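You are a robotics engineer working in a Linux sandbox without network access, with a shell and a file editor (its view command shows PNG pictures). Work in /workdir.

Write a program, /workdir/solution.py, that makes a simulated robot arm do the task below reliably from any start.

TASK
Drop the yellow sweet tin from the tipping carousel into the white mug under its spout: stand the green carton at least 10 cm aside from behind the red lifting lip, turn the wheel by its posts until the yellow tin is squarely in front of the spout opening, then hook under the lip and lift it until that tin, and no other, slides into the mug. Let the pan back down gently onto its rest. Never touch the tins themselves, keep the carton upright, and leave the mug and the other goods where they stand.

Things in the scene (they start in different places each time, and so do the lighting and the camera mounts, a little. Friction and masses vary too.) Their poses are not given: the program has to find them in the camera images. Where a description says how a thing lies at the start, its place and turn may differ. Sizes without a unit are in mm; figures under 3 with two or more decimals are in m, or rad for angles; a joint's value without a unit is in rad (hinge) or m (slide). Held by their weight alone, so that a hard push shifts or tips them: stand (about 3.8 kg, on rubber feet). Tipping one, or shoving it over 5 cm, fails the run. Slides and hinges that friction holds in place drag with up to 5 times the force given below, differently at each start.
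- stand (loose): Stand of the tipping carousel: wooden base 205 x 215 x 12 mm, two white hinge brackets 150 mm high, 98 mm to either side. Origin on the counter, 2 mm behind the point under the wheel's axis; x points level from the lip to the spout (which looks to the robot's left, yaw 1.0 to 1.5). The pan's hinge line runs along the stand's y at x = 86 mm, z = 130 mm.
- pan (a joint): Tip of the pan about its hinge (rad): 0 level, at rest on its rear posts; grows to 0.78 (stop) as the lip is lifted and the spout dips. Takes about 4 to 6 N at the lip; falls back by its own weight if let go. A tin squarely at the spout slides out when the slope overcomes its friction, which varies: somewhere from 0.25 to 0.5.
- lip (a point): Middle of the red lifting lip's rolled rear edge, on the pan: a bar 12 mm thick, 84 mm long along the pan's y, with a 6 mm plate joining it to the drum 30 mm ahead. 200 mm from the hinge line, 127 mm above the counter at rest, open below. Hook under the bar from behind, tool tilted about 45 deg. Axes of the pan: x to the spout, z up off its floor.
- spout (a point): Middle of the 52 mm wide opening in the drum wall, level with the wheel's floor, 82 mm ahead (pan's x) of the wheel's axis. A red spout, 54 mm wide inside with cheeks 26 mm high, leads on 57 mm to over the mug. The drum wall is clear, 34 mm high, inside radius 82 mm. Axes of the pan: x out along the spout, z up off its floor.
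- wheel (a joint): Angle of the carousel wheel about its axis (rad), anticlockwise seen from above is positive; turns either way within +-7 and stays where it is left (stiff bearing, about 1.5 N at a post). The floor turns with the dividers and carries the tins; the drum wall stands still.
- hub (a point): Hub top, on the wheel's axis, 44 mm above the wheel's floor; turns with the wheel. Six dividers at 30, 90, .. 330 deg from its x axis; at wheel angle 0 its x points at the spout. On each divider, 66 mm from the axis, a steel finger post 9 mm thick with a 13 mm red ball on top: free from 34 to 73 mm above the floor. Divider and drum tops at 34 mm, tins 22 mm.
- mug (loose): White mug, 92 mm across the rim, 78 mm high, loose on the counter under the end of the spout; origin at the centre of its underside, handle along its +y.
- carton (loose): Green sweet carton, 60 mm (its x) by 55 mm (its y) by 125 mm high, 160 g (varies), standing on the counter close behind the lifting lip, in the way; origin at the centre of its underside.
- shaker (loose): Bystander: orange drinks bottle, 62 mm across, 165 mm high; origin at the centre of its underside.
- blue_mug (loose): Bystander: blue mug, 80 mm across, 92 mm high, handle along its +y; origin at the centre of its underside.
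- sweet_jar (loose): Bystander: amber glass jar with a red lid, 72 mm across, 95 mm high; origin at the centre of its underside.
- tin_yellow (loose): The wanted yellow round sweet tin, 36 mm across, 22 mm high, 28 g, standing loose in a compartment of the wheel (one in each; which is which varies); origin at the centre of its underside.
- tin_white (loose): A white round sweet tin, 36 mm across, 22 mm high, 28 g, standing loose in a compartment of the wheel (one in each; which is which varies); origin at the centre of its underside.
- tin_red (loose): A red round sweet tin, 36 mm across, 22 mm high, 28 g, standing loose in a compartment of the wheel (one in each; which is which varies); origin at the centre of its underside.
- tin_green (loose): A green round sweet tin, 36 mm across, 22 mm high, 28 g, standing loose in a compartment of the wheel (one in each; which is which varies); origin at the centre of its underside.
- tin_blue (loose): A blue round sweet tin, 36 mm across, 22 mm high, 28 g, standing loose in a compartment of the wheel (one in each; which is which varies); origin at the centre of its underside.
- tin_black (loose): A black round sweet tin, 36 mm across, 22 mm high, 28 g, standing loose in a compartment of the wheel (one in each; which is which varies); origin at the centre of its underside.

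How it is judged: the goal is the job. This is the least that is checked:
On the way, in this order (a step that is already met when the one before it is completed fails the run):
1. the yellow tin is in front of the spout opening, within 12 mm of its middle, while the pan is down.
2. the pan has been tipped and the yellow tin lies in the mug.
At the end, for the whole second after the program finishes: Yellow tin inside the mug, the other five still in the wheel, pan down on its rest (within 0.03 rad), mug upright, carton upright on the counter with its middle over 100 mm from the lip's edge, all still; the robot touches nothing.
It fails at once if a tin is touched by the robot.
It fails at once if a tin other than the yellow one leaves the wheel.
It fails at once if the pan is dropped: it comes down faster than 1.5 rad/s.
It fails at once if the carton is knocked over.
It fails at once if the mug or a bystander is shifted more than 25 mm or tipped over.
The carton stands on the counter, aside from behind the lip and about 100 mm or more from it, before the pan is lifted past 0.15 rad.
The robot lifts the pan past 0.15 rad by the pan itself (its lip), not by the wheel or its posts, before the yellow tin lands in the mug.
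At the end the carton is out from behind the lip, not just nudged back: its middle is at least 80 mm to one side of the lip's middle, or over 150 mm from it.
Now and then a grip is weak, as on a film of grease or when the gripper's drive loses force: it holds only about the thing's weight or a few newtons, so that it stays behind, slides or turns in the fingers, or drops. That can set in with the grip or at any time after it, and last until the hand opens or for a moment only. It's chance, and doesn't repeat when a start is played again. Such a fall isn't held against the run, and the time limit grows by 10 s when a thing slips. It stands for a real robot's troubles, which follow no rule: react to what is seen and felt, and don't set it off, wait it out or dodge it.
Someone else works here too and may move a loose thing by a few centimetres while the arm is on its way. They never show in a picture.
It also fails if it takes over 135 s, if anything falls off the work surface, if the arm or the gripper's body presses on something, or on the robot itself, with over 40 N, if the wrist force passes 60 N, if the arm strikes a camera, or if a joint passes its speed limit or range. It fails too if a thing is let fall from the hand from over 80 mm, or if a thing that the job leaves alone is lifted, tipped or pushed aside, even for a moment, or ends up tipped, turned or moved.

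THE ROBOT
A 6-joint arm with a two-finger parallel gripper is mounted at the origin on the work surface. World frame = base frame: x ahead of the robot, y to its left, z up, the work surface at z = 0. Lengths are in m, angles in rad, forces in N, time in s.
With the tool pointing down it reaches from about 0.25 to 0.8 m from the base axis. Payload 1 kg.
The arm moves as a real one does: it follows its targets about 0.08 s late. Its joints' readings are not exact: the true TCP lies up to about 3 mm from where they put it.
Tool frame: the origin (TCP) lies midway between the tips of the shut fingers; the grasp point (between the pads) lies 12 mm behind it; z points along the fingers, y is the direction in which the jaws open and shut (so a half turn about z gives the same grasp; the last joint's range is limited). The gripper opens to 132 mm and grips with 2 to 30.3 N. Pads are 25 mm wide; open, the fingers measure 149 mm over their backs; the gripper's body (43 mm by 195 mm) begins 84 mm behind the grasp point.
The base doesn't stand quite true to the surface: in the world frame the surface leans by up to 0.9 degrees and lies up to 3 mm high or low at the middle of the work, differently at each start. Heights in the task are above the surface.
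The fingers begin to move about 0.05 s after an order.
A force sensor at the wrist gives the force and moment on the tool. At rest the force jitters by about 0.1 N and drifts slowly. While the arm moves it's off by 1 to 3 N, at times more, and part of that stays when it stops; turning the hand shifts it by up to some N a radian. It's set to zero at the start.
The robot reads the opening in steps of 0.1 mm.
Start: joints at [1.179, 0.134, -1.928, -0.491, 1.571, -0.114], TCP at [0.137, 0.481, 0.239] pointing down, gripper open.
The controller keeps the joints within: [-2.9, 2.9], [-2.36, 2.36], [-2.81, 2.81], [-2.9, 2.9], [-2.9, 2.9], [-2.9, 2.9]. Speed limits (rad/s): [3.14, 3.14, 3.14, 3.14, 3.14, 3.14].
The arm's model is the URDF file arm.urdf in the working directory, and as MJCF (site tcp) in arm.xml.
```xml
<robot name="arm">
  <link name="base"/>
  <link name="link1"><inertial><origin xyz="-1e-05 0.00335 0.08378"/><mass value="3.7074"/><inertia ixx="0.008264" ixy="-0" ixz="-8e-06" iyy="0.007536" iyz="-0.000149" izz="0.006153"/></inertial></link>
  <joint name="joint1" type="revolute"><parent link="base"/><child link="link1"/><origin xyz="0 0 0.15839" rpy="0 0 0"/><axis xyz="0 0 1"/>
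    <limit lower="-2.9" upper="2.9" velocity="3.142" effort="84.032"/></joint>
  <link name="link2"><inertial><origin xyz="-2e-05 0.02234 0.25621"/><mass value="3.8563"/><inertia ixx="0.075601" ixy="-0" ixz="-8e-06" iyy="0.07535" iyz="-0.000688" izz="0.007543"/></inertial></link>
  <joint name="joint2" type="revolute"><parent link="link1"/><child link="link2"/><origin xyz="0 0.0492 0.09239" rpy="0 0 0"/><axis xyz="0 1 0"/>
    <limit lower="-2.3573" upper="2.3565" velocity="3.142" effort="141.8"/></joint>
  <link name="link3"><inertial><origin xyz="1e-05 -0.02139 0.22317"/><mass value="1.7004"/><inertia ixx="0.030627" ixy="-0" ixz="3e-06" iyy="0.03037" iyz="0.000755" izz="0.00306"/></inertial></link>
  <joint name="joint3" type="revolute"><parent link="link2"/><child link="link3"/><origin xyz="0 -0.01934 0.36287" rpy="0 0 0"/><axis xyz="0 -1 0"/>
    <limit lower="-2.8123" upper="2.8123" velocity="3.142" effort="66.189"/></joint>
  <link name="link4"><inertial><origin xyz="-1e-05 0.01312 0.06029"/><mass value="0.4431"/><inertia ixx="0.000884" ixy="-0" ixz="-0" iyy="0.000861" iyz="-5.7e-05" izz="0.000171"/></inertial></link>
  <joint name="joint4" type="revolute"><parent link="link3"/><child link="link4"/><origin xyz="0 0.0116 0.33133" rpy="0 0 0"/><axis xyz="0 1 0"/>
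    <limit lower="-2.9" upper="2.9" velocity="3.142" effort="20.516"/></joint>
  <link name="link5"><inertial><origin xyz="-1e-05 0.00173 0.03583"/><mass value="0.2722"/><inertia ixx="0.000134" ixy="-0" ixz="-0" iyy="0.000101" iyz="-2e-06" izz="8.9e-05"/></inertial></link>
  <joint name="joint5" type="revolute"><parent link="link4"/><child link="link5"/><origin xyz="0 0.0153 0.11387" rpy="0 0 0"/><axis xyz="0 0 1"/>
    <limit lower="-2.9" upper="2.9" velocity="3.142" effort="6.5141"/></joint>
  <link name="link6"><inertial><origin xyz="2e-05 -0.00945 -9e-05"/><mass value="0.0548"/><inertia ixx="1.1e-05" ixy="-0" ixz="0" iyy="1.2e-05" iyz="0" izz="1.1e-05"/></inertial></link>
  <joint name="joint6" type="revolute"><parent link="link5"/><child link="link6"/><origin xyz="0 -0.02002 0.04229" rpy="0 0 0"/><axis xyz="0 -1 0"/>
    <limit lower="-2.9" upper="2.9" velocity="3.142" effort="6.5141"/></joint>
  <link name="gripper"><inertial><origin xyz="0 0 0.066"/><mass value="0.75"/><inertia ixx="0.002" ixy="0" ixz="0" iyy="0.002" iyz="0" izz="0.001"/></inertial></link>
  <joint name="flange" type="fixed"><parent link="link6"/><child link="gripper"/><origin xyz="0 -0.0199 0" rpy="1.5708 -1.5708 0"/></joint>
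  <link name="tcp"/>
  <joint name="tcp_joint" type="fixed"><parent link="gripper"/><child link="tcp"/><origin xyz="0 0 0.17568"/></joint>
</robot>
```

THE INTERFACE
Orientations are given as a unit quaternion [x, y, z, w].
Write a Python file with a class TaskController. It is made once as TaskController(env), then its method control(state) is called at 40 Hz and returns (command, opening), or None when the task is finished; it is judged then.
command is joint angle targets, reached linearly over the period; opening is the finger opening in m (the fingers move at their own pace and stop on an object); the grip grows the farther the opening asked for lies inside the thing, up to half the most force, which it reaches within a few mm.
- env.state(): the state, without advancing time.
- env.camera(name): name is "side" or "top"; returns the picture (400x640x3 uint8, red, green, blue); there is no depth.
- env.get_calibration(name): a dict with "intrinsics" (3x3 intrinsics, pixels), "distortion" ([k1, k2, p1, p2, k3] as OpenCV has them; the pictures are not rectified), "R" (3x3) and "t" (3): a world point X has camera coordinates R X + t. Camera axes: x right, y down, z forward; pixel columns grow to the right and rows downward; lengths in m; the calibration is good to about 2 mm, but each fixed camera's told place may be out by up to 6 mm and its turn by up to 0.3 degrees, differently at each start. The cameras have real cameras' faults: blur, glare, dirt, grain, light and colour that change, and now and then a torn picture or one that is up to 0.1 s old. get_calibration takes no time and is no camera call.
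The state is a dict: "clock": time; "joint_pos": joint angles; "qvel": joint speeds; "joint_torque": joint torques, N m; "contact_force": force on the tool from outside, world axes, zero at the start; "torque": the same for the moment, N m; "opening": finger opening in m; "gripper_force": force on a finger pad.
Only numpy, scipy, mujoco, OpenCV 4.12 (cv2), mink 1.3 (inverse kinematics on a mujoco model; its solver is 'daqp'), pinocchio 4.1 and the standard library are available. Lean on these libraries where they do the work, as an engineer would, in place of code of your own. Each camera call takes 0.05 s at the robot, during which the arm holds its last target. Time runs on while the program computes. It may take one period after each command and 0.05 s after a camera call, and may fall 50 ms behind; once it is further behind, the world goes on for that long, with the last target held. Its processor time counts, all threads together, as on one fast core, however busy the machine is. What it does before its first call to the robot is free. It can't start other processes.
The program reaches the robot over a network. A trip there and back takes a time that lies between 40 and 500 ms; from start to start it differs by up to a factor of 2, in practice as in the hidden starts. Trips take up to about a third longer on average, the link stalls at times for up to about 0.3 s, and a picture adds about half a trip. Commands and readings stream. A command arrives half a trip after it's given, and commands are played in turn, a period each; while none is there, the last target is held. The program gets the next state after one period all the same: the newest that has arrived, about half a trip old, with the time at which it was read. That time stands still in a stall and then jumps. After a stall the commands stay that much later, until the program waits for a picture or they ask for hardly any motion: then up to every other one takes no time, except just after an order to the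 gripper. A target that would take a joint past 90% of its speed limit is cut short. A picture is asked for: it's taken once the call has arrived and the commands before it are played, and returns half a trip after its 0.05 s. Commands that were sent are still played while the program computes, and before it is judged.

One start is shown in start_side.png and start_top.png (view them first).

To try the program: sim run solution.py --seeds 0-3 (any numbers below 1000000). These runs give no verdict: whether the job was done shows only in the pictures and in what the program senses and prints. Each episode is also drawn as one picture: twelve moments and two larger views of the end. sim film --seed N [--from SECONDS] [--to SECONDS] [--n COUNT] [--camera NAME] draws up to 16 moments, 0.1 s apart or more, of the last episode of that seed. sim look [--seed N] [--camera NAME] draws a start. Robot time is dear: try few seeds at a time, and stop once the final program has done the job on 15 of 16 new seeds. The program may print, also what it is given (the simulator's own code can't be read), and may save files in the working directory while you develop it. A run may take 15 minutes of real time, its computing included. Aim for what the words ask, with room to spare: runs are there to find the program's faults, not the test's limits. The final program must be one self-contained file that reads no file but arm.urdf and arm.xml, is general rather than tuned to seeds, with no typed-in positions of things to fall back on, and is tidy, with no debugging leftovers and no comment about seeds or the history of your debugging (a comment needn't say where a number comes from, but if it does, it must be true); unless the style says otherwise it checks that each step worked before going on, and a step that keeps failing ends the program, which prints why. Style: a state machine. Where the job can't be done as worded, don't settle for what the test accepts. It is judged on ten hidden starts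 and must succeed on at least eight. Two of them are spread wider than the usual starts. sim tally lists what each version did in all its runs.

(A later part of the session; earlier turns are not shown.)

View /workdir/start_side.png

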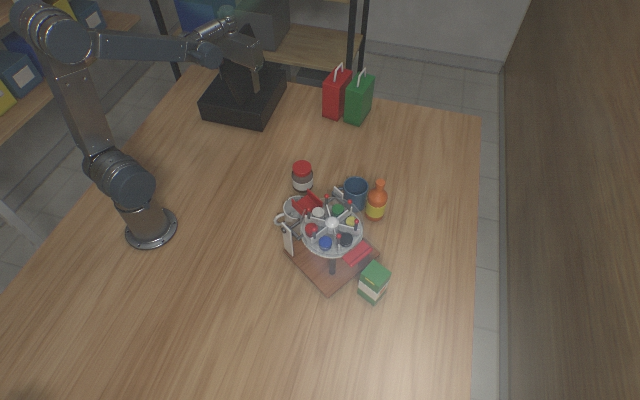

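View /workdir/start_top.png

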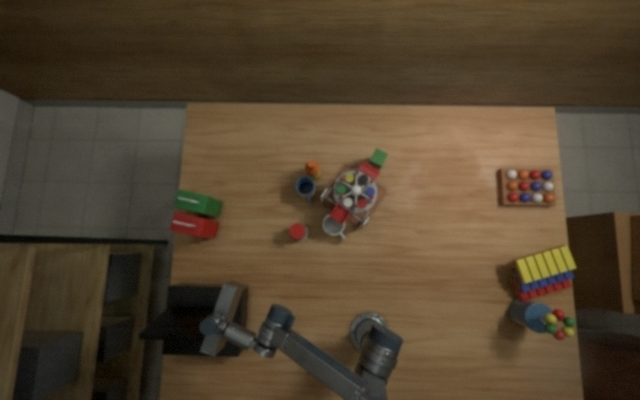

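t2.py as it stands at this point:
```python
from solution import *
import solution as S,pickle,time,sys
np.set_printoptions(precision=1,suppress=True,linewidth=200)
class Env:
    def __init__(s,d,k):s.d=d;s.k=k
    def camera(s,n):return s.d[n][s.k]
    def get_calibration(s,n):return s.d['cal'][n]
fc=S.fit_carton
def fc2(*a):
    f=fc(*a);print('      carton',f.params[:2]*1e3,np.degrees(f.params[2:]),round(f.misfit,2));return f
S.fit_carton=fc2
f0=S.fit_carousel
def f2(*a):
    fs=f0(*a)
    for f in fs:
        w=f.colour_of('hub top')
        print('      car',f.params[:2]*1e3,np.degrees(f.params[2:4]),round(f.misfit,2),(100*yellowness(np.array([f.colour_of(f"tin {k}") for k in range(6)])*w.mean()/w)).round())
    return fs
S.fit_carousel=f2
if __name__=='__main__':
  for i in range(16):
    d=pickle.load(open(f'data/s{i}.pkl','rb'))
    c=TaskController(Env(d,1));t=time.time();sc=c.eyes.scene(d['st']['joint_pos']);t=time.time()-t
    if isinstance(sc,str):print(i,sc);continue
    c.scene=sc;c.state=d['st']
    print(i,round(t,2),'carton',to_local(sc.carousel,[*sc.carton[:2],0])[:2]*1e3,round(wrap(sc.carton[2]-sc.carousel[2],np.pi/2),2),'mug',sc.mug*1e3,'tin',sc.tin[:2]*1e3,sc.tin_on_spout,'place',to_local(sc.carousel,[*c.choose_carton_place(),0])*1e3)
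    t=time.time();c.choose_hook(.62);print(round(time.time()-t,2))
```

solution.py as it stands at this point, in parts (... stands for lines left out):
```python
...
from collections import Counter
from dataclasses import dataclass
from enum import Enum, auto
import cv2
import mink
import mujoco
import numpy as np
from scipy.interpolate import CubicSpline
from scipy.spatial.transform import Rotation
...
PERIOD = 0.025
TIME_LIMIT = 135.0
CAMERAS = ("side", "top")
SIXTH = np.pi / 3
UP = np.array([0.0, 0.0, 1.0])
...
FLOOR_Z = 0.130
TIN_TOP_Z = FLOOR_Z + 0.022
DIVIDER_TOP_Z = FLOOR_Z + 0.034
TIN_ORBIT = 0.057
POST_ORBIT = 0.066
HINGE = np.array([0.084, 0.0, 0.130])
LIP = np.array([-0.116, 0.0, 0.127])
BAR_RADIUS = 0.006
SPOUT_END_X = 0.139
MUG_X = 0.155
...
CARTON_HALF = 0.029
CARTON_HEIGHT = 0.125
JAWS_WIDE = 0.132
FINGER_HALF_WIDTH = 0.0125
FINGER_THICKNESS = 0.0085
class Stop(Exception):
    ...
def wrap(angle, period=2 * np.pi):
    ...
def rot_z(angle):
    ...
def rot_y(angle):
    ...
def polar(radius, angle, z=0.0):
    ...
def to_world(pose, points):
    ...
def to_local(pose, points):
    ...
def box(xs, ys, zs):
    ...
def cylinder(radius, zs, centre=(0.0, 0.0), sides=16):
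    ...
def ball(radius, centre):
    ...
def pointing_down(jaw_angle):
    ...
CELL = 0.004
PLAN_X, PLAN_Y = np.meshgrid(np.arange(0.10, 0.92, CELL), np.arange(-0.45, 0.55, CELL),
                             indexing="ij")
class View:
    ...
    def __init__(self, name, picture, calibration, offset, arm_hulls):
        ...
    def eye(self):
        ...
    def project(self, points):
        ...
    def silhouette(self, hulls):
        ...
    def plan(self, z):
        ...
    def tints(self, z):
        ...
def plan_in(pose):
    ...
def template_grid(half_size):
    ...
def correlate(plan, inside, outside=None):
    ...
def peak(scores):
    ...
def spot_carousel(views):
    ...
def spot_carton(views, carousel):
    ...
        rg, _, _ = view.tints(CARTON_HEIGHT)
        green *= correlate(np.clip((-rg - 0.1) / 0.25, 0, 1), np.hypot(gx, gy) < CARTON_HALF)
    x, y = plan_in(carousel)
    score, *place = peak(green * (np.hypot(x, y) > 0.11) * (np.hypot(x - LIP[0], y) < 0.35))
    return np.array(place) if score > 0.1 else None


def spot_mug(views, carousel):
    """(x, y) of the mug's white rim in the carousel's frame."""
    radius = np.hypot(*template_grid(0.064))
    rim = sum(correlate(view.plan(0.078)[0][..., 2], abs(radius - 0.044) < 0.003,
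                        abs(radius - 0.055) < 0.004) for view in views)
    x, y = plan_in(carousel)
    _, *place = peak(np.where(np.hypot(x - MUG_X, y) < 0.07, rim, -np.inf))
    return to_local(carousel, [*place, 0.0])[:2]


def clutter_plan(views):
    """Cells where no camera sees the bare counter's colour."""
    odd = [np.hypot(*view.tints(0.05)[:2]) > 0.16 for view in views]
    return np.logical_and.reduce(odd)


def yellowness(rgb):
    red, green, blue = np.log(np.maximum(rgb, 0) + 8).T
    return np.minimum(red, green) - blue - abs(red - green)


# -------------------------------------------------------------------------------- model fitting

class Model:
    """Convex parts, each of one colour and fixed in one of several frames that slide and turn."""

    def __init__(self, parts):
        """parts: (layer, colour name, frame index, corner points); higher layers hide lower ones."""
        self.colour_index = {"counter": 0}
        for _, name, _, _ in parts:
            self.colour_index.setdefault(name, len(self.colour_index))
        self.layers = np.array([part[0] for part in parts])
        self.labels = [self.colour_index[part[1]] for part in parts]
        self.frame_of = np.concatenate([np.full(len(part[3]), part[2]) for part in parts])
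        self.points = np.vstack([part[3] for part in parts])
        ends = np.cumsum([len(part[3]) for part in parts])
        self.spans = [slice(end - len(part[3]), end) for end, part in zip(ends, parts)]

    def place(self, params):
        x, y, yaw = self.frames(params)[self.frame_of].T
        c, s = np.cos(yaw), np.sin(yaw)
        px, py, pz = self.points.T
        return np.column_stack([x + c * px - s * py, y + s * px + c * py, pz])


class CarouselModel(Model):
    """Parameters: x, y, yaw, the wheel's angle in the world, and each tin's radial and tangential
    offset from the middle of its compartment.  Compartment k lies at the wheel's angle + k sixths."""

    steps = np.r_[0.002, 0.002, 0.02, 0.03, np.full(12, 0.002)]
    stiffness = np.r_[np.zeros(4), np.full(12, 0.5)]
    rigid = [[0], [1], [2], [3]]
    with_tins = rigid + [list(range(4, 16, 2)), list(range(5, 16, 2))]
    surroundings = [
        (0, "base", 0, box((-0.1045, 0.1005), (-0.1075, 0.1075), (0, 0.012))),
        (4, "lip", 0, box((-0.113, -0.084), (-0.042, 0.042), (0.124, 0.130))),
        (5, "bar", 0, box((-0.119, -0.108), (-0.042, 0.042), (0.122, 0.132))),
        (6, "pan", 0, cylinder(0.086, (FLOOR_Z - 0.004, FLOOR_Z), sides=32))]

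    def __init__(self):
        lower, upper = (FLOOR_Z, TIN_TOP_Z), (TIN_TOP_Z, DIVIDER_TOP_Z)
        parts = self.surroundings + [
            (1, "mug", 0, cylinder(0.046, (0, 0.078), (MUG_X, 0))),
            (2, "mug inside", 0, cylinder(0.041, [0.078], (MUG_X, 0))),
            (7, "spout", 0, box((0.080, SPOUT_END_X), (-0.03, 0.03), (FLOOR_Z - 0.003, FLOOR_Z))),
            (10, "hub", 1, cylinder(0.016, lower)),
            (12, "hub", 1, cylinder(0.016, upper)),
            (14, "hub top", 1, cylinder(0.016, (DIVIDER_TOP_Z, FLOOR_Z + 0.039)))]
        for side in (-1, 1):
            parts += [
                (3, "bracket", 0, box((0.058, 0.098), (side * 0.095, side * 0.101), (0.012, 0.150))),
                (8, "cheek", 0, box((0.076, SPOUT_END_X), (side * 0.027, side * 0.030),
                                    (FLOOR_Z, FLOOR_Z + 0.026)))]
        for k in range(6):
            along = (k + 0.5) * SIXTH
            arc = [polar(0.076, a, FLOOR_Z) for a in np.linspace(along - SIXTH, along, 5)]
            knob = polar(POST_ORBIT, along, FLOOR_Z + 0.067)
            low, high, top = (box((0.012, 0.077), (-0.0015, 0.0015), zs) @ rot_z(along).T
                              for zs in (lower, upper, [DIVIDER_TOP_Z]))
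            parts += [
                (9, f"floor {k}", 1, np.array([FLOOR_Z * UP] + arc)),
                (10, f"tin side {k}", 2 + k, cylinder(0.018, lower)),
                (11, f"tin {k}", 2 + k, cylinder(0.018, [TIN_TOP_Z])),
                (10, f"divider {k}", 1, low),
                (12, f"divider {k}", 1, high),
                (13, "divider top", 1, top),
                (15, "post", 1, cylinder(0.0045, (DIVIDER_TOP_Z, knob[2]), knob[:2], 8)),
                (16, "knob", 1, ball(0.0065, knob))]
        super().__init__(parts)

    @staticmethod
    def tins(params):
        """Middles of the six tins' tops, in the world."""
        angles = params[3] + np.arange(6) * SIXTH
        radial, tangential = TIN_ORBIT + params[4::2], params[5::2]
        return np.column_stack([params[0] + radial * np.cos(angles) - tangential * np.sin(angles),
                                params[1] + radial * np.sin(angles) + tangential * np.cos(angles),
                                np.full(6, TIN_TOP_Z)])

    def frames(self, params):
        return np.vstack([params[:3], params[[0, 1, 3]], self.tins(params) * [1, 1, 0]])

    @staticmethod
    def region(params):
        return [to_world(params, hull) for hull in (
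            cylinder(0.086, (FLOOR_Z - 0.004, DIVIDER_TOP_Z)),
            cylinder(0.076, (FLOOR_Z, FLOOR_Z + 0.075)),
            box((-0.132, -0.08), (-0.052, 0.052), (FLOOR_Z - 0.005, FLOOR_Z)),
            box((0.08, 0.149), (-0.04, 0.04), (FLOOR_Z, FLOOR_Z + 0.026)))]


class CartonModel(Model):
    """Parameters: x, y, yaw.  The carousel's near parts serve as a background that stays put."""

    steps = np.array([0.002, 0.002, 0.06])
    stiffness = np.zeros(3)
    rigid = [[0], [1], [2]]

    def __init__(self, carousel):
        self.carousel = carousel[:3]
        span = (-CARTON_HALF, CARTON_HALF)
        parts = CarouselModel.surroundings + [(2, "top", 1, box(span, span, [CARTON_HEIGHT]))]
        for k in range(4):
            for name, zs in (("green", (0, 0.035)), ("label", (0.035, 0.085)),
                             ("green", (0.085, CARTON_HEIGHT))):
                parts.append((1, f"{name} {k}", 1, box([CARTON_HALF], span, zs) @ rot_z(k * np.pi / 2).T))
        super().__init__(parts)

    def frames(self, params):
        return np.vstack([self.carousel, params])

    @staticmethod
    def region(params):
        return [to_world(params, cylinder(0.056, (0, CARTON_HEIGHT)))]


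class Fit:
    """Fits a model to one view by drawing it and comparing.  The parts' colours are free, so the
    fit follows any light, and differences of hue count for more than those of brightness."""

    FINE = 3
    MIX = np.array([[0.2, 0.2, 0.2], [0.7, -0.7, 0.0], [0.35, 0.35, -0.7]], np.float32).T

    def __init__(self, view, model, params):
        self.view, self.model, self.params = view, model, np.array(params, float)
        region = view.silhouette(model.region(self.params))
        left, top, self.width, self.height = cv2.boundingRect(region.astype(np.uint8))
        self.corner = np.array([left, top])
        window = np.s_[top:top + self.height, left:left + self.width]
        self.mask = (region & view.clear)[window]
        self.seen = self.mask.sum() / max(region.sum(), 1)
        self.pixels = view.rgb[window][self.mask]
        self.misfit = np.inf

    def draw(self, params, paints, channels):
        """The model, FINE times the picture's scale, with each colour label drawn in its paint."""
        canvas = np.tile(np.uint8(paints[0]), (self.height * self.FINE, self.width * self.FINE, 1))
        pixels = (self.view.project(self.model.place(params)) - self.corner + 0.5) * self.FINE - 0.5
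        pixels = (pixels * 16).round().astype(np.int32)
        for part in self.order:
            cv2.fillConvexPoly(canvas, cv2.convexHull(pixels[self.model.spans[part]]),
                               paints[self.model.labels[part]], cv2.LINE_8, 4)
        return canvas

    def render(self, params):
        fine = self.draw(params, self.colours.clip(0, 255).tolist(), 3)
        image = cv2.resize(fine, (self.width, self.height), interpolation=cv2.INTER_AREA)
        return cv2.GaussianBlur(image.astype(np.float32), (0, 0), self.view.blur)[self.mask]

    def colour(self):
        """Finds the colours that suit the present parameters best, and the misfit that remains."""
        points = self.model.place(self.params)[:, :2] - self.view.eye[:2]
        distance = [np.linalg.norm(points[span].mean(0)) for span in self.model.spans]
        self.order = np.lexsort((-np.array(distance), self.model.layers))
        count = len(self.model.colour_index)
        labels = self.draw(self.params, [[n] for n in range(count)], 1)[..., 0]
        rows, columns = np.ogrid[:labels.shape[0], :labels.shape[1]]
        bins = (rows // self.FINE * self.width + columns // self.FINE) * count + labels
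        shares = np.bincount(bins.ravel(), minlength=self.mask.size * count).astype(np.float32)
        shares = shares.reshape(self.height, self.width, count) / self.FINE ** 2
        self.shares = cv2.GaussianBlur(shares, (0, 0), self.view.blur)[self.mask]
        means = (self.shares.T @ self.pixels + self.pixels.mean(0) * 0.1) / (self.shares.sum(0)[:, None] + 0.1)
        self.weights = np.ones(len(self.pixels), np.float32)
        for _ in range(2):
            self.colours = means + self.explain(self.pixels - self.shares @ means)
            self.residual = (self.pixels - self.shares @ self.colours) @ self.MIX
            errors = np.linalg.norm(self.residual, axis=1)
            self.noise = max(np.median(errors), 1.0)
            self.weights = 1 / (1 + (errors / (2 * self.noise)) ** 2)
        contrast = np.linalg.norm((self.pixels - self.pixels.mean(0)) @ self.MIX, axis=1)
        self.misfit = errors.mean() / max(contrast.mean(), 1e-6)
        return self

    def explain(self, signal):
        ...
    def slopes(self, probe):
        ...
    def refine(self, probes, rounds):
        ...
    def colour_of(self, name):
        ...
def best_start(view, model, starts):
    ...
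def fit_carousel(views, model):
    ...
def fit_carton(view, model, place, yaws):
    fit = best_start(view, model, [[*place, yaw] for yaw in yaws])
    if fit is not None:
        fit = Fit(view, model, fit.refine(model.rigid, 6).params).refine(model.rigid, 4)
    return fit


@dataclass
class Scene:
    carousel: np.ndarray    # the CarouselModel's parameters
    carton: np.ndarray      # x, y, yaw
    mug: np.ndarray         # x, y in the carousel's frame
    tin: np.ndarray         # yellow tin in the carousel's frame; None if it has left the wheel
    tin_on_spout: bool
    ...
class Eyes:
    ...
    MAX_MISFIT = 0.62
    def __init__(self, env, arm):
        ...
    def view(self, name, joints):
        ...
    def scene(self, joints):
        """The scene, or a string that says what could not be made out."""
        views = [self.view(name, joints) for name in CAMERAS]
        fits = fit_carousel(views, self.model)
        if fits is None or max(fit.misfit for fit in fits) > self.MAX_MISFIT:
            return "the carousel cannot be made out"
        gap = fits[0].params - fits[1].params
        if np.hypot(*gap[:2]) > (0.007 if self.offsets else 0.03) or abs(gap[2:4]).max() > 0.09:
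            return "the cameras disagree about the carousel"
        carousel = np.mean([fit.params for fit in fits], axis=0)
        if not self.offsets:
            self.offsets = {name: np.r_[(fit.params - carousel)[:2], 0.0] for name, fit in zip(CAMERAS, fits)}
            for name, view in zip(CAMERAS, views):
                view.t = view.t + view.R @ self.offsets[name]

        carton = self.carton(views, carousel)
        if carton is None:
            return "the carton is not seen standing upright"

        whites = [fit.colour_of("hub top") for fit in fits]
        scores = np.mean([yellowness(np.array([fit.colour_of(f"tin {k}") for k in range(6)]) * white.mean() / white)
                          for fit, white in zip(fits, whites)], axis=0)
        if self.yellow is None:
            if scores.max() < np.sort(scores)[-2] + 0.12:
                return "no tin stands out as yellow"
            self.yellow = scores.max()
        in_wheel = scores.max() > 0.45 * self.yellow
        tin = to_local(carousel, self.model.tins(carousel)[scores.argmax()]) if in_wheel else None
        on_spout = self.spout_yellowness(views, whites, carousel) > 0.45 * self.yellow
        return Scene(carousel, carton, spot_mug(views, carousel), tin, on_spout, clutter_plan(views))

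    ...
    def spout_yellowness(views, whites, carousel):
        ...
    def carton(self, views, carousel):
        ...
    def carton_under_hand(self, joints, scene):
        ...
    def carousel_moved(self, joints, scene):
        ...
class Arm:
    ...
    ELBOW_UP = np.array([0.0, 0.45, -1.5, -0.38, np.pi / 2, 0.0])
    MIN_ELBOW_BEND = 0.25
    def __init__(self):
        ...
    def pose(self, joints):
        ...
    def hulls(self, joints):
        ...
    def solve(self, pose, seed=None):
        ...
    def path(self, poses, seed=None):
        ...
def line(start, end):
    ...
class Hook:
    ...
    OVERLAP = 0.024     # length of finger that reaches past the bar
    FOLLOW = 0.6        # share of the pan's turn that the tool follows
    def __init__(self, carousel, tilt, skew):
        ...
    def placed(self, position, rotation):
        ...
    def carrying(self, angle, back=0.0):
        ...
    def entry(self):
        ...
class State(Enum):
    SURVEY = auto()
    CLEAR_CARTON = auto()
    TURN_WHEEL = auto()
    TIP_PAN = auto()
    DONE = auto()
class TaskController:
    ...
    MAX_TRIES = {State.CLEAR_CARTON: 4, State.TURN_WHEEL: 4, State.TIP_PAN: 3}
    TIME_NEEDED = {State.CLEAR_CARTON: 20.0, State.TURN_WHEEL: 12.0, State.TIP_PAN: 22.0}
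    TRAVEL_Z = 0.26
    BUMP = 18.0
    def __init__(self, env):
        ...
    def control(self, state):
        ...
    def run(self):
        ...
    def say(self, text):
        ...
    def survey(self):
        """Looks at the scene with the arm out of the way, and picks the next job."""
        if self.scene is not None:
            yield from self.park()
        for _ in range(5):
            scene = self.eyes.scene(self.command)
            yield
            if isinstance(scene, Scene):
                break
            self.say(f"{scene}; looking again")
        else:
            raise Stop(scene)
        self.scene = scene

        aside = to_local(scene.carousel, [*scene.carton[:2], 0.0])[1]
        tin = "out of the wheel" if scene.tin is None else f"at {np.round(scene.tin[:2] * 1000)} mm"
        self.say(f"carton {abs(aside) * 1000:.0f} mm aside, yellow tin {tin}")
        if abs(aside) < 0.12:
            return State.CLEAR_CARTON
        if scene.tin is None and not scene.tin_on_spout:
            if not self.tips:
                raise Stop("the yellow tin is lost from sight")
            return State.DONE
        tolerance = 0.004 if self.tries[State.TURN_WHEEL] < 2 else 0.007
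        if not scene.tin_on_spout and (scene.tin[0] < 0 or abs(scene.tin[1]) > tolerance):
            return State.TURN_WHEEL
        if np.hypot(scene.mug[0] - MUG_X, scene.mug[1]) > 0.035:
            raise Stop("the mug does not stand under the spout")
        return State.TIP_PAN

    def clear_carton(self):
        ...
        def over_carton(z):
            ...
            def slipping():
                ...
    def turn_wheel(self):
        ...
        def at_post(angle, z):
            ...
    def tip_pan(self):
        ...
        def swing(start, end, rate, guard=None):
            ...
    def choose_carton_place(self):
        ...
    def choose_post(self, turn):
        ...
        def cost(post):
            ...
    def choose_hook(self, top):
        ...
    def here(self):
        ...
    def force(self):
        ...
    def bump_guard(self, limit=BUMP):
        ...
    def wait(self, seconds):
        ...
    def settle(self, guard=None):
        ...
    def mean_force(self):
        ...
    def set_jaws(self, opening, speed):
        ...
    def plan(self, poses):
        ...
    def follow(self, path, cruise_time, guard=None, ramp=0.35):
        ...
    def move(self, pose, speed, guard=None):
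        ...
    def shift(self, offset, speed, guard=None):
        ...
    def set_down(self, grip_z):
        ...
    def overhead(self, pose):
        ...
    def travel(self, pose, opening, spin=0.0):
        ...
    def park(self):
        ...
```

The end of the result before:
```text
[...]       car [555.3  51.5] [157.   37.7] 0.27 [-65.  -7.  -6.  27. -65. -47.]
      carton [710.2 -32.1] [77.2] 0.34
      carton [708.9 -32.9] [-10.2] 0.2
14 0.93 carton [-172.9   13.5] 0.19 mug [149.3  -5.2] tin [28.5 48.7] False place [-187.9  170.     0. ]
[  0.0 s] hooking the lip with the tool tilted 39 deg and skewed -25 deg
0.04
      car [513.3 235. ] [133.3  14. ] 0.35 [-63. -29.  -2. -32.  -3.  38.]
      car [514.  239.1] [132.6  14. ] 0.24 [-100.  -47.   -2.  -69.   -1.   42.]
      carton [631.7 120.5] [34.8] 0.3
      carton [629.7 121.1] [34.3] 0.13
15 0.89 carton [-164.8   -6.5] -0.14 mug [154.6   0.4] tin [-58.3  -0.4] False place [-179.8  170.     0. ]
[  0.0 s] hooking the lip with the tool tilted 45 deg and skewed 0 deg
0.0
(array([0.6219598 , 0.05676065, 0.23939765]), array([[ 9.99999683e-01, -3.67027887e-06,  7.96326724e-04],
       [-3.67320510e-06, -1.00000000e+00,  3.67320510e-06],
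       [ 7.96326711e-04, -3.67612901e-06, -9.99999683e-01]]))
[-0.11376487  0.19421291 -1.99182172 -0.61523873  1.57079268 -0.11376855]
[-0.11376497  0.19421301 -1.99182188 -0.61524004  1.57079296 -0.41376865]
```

```bash
cd /workdir; cat > t3.py <<'E'
from solution import *
import solution as S,pickle
class Env:
    def __init__(s,d,k):s.d=d;s.k=k
    def camera(s,n):return s.d[n][s.k]
    def get_calibration(s,n):return s.d['cal'][n]
fc=S.fit_carton;T=[]
def ov(f):
    l,t=f.corner;img=f.view.rgb[t:t+f.height,l:l+f.width];m=img.copy();m[f.mask]=f.render(f.params)
    z=np.hstack([img,m]);z=z*255/np.percentile(img,99.5)
    return cv2.resize(np.clip(z,0,255).astype('u1')[...,::-1],(400,260),interpolation=cv2.INTER_CUBIC)
def fc2(*a):
    f=fc(*a);T.append(ov(f));return f
S.fit_carton=fc2
if __name__=='__main__':
  for i in (0,1,2,5,9,11,13,14):
    d=pickle.load(open(f'data/s{i}.pkl','rb'))
    c=TaskController(Env(d,1));sc=c.eyes.scene(d['st']['joint_pos'])
  cv2.imwrite('a.png',np.vstack([np.hstack(T[i*4:i*4+4]) for i in range(4)]))
E
OMP_NUM_THREADS=1 python t3.py
```

View /workdir/a.png

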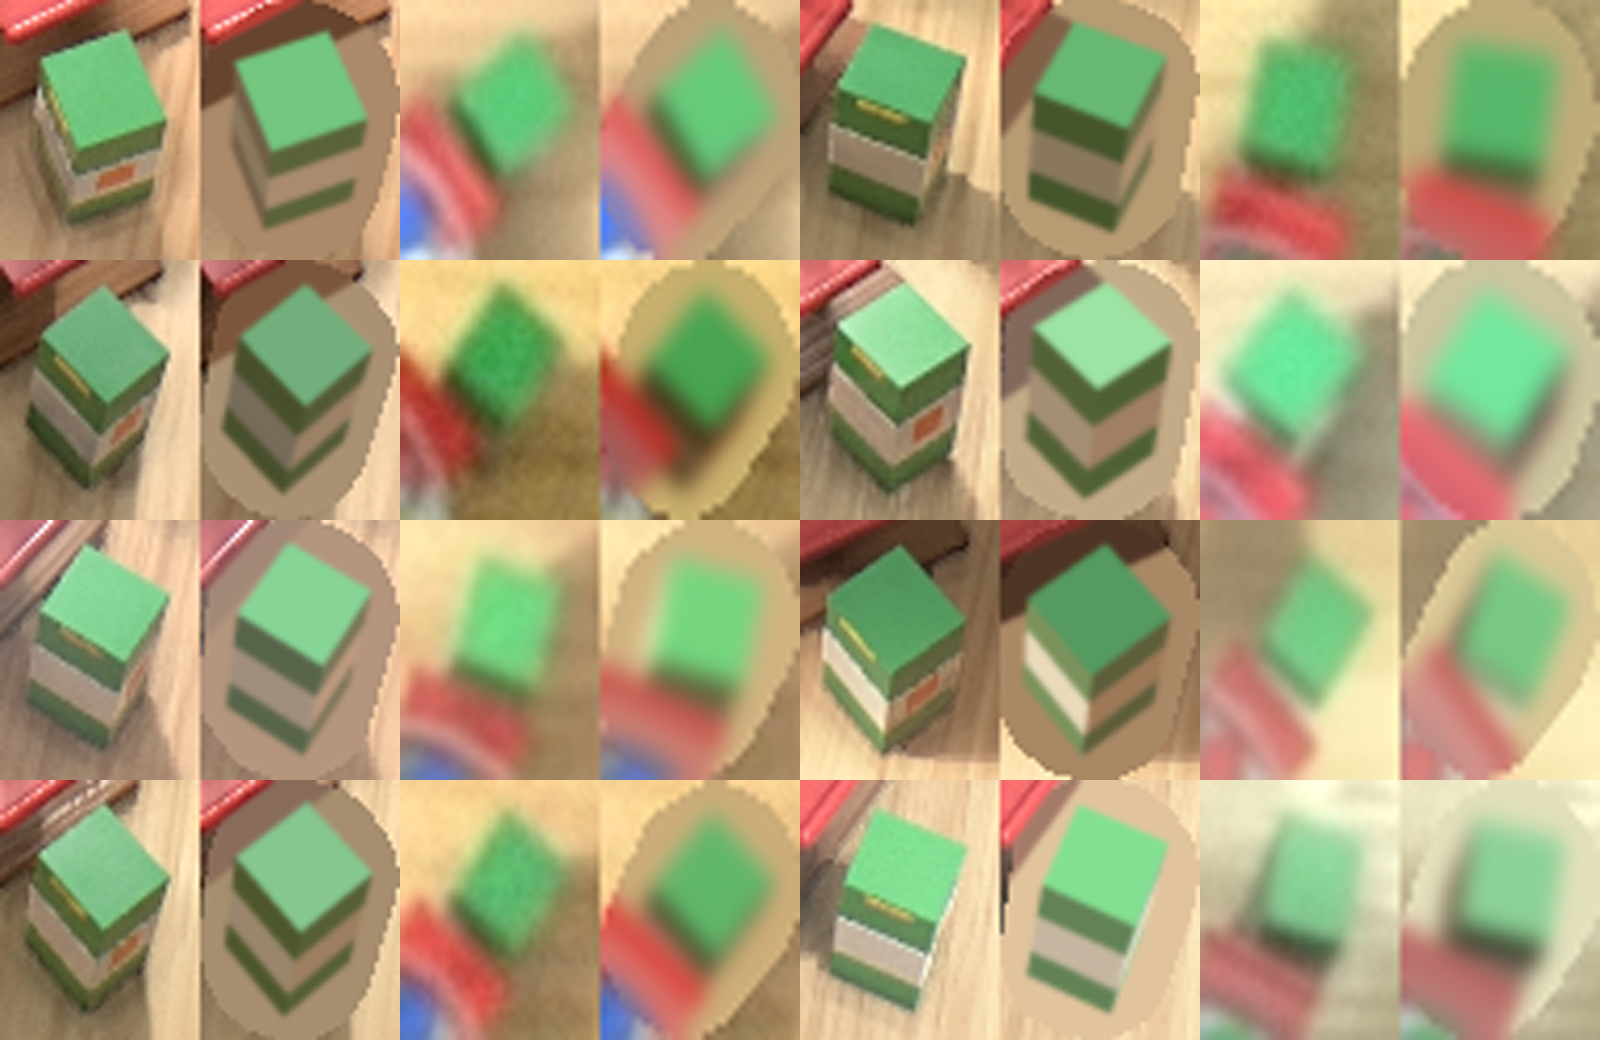

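```bash
cd /workdir; python - <<'E'
import re
s=open('solution.py').read()
def rep(a,b):
    global s
    assert s.count(a)==1,(s.count(a),a)
    s=s.replace(a,b)
i=s.index('def spot_mug');j=s.index('def clutter_plan');s=s[:i]+s[j:]
i=s.index('    surroundings = [');j=s.index('        for k in range(6):\n            along')
s=s[:i]+'''    brightness_weight = 0.2

    def __init__(self):
        lower, upper = (FLOOR_Z, TIN_TOP_Z), (TIN_TOP_Z, DIVIDER_TOP_Z)
        parts = STAND_PARTS + [
            (1, "mug", 0, cylinder(0.046, (0, 0.078), (MUG_X, 0))),
            (2, "mug inside", 0, cylinder(0.041, [0.078], (MUG_X, 0))),
            (10, "hub", 1, cylinder(0.016, lower)),
            (12, "hub", 1, cylinder(0.016, upper)),
            (14, "hub top", 1, cylinder(0.016, (DIVIDER_TOP_Z, FLOOR_Z + 0.039)))]
'''+s[j:]
rep('''class CarouselModel(Model):''','''STAND_PARTS = [
    (0, "base", 0, box((-0.1045, 0.1005), (-0.1075, 0.1075), (0, 0.012))),
    (3, "bracket", 0, box((0.058, 0.098), (0.095, 0.101), (0.012, 0.150))),
    (3, "bracket", 0, box((0.058, 0.098), (-0.095, -0.101), (0.012, 0.150))),
    (4, "lip", 0, box((-0.113, -0.084), (-0.042, 0.042), (0.124, 0.130))),
    (5, "bar", 0, box((-0.119, -0.108), (-0.042, 0.042), (0.122, 0.132))),
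    (6, "pan", 0, cylinder(0.086, (FLOOR_Z - 0.004, FLOOR_Z), sides=32)),
    (7, "spout", 0, box((0.080, SPOUT_END_X), (-0.03, 0.03), (FLOOR_Z - 0.003, FLOOR_Z))),
    (8, "cheek", 0, box((0.076, SPOUT_END_X), (0.027, 0.030), (FLOOR_Z, FLOOR_Z + 0.026))),
    (8, "cheek", 0, box((0.076, SPOUT_END_X), (-0.027, -0.030), (FLOOR_Z, FLOOR_Z + 0.026)))]


class CarouselModel(Model):''')
i=s.index('class CartonModel');j=s.index('class Fit:')
s=s[:i]+'''class LooseModel(Model):
    """A thing beside the carousel, which serves as its background.  Parameters: x, y, yaw."""

    steps = np.array([0.002, 0.002, 0.06])
    stiffness = np.zeros(3)
    rigid = [[0], [1], [2]]
    brightness_weight = 0.06    # low, for the shadows on the counter

    def __init__(self, carousel, parts):
        self.carousel = carousel[:3]
        super().__init__(STAND_PARTS + parts)

    def frames(self, params):
        return np.vstack([self.carousel, params])


class CartonModel(LooseModel):
    def __init__(self, carousel):
        span = (-CARTON_HALF, CARTON_HALF)
        bands = (("green", (0, 0.032)), ("label", (0.032, 0.087)), ("green", (0.087, CARTON_HEIGHT)))
        sides = [(1, f"{name} {k}", 1, box([CARTON_HALF], span, zs) @ rot_z(k * np.pi / 2).T)
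                 for k in range(4) for name, zs in bands]
        super().__init__(carousel, sides + [(2, "top", 1, box(span, span, [CARTON_HEIGHT]))])

    @staticmethod
    def region(params):
        return [to_world(params, cylinder(0.056, (0, CARTON_HEIGHT)))]


class MugModel(LooseModel):
    def __init__(self, carousel):
        super().__init__(carousel, [(1, "mug", 1, cylinder(0.046, (0, 0.078))),
                                    (2, "mug inside", 1, cylinder(0.041, [0.078]))])

    def region(self, params):
        return [to_world(self.carousel, cylinder(0.075, [0.078], (MUG_X + 0.02, 0)))]


'''+s[j:]
rep('''    MIX = np.array([[0.2, 0.2, 0.2], [0.7, -0.7, 0.0], [0.35, 0.35, -0.7]], np.float32).T
''','')
rep('''        region = view.silhouette(''','''        self.mix = np.float32([[model.brightness_weight] * 3, [0.7, -0.7, 0.0], [0.35, 0.35, -0.7]]).T
        region = view.silhouette(''')
s=s.replace('self.MIX','self.mix')
rep('def draw(self, params, paints, channels)','def draw(self, params, paints)')
rep('.tolist(), 3)','.tolist())');rep('range(count)], 1)','range(count)])')
rep('''@dataclass''','''def fit_mug(view, carousel):
    """The mug's (x, y) in the carousel's frame."""
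    model = MugModel(carousel)
    starts = to_world(carousel, box((MUG_X - 0.025, MUG_X, MUG_X + 0.025), (-0.025, 0, 0.025), [0]))
    fit = best_start(view, model, starts)
    return None if fit is None else to_local(carousel, fit.refine(model.rigid[:2], 4).params)[:2]


@dataclass''')
rep('spot_mug(views, carousel), tin','fit_mug(views[1], carousel), tin')
rep("if np.hypot(scene.mug[0]","if scene.mug is not None and np.hypot(scene.mug[0]")
rep("# x, y in the carousel's frame","# x, y in the carousel's frame; None if hidden")
open('solution.py','w').write(s)
E
OMP_NUM_THREADS=1 python t2.py | grep -v -E "^      car |hooking|^0\.0"
cat > devtail.py <<'E'

import pickle as _p, os as _o
_Base=TaskController
class _Env:
    def __init__(s,e,c):s.e=e;s.c=c
    def camera(s,n):
        im=s.e.camera(n);s.c.pics.append((s.c.state['clock'],n,im,s.c.command.copy()));return im
    def get_calibration(s,n):return s.e.get_calibration(n)
_ref=Fit.refine
class TaskController(_Base):
    def __init__(s,env):
        s.pics=[];s.log=[];s.real=env
        super().__init__(_Env(env,s))
    def control(s,st):
        try: r=super().control(st)
        except Exception:
            import traceback;traceback.print_exc();r=None
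        s.log.append((st,s.command.copy(),s.opening))
        if r is None:
            cal={c:s.real.get_calibration(c) for c in CAMERAS}
            k=int(abs(cal['side']['t'][0])*1e6);print('key',k)
            _p.dump(dict(pics=s.pics,log=s.log,cal=cal),open(f'data/r_{k}.pkl','wb'))
        return r
E
cat solution.py devtail.py > dev.py
```

```text
      carton [ 658.4 -137.1] [33.7] 0.27
      carton [ 656.7 -136.6] [36.3] 0.19
0 1.49 carton [-167.9   10.2] -0.15 mug [150.    3.4] tin [ 28.8 -49.6] False place [-182.9  170.     0. ]
      carton [666.6 113.5] [74.6] 0.38
      carton [666.4 115.7] [77.5] 0.21
1 1.22 carton [-169.3   -8.1] 0.11 mug [154.2  -2.4] tin [-28.7  49.2] False place [-184.3  170.     0. ]
      carton [725.7  -4.7] [52.2] 0.36
      carton [721.   -6.1] [48.7] 0.24
2 1.37 carton [-171.7   15.3] 0.11 mug [153.5   1.7] tin [-29.7  49.8] False place [-186.7  170.     0. ]
      carton [701.8 -96.1] [68.5] 0.3
      carton [702.  -95.1] [70.2] 0.15
3 1.58 carton [-170.5  -11.2] 0.18 mug [150.3   7.4] tin [28.2 48.7] False place [-185.5  170.     0. ]
      carton [630.8  10.7] [45.6] 0.34
      carton [628.3  12.1] [43.6] 0.19
4 1.32 carton [-169.5    2.6] 0.03 mug [154.3   6.3] tin [27.6 50.4] False place [-184.5  170.     0. ]
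      carton [644.1 132.3] [48.5] 0.37
      carton [640.  130.6] [51.1] 0.19
5 1.36 carton [-167.6  -11.6] -0.02 mug [153.    3.6] tin [-29.3 -48.5] False place [-182.6  170.     0. ]
      carton [707.9  19.5] [50.2] 0.24
      carton [707.3  20.6] [51.3] 0.17
6 1.45 carton [-171.     1.3] -0.03 mug [155.1  -2.7] tin [27.1 50.2] False place [-186.  170.    0.]
      carton [573.9 102.5] [42.6] 0.27
      carton [571.7 102.2] [42.5] 0.17
7 1.47 carton [-169.2   -4.7] -0.11 mug [158.8   9.6] tin [28.3 49.2] False place [-184.2  170.     0. ]
      carton [687.  127.3] [60.4] 0.24
      carton [685.2 128. ] [60.9] 0.17
8 1.09 carton [-167.7  -13.1] -0.04 mug [154.4  -0. ] tin [-27.  -50.2] False place [-182.7  170.     0. ]
      carton [706.   -4.6] [70.1] 0.34
      carton [704.6  -3.5] [70.4] 0.19
9 1.09 carton [-169.7    9.4] 0.08 mug [157.1   0. ] tin [ 28.6 -50. ] False place [-184.7  170.     0. ]
      carton [619.5  11.8] [54.4] 0.28
      carton [618.4  13.9] [54.6] 0.18
10 1.34 carton [-169.5   -8.3] 0.14 mug [154.5  -1.6] tin [ 28.6 -50.2] False place [-184.5  170.     0. ]
      carton [645.3 -88.6] [51.9] 0.3
      carton [642.1 -87. ] [57.4] 0.22
11 1.45 carton [-169.3  -12.6] 0.21 mug [153.4  10.1] tin [-29.8  49. ] False place [-184.3  170.     0. ]
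      carton [640.7 128.3] [40.8] 0.21
      carton [637.2 126.5] [39.2] 0.12
12 0.97 carton [-166.1    3.5] -0.1 mug [160.7   3.7] tin [27.2 51.2] False place [-181.1  170.     0. ]
      carton [708.9 -65.9] [49.7] 0.36
      carton [707.  -65.6] [47.5] 0.21
13 1.63 carton [-172.2    7.5] -0.02 mug [147.5   3.8] tin [-27.9  50.7] False place [-187.2  170.     0. ]
      carton [710.1 -33.4] [76.6] 0.26
      carton [710.2 -32.8] [75.2] 0.14
14 1.52 carton [-173.7   13.8] 0.16 mug [150.5  -1.1] tin [28.5 48.7] False place [-188.7  170.     0. ]
      carton [630.9 119.5] [35.5] 0.25
      carton [629.9 120.6] [33.6] 0.11
15 1.15 carton [-165.2   -5.7] -0.14 mug [164.4  -0.3] tin [-58.3  -0.4] False place [-180.2  170.     0. ]
```

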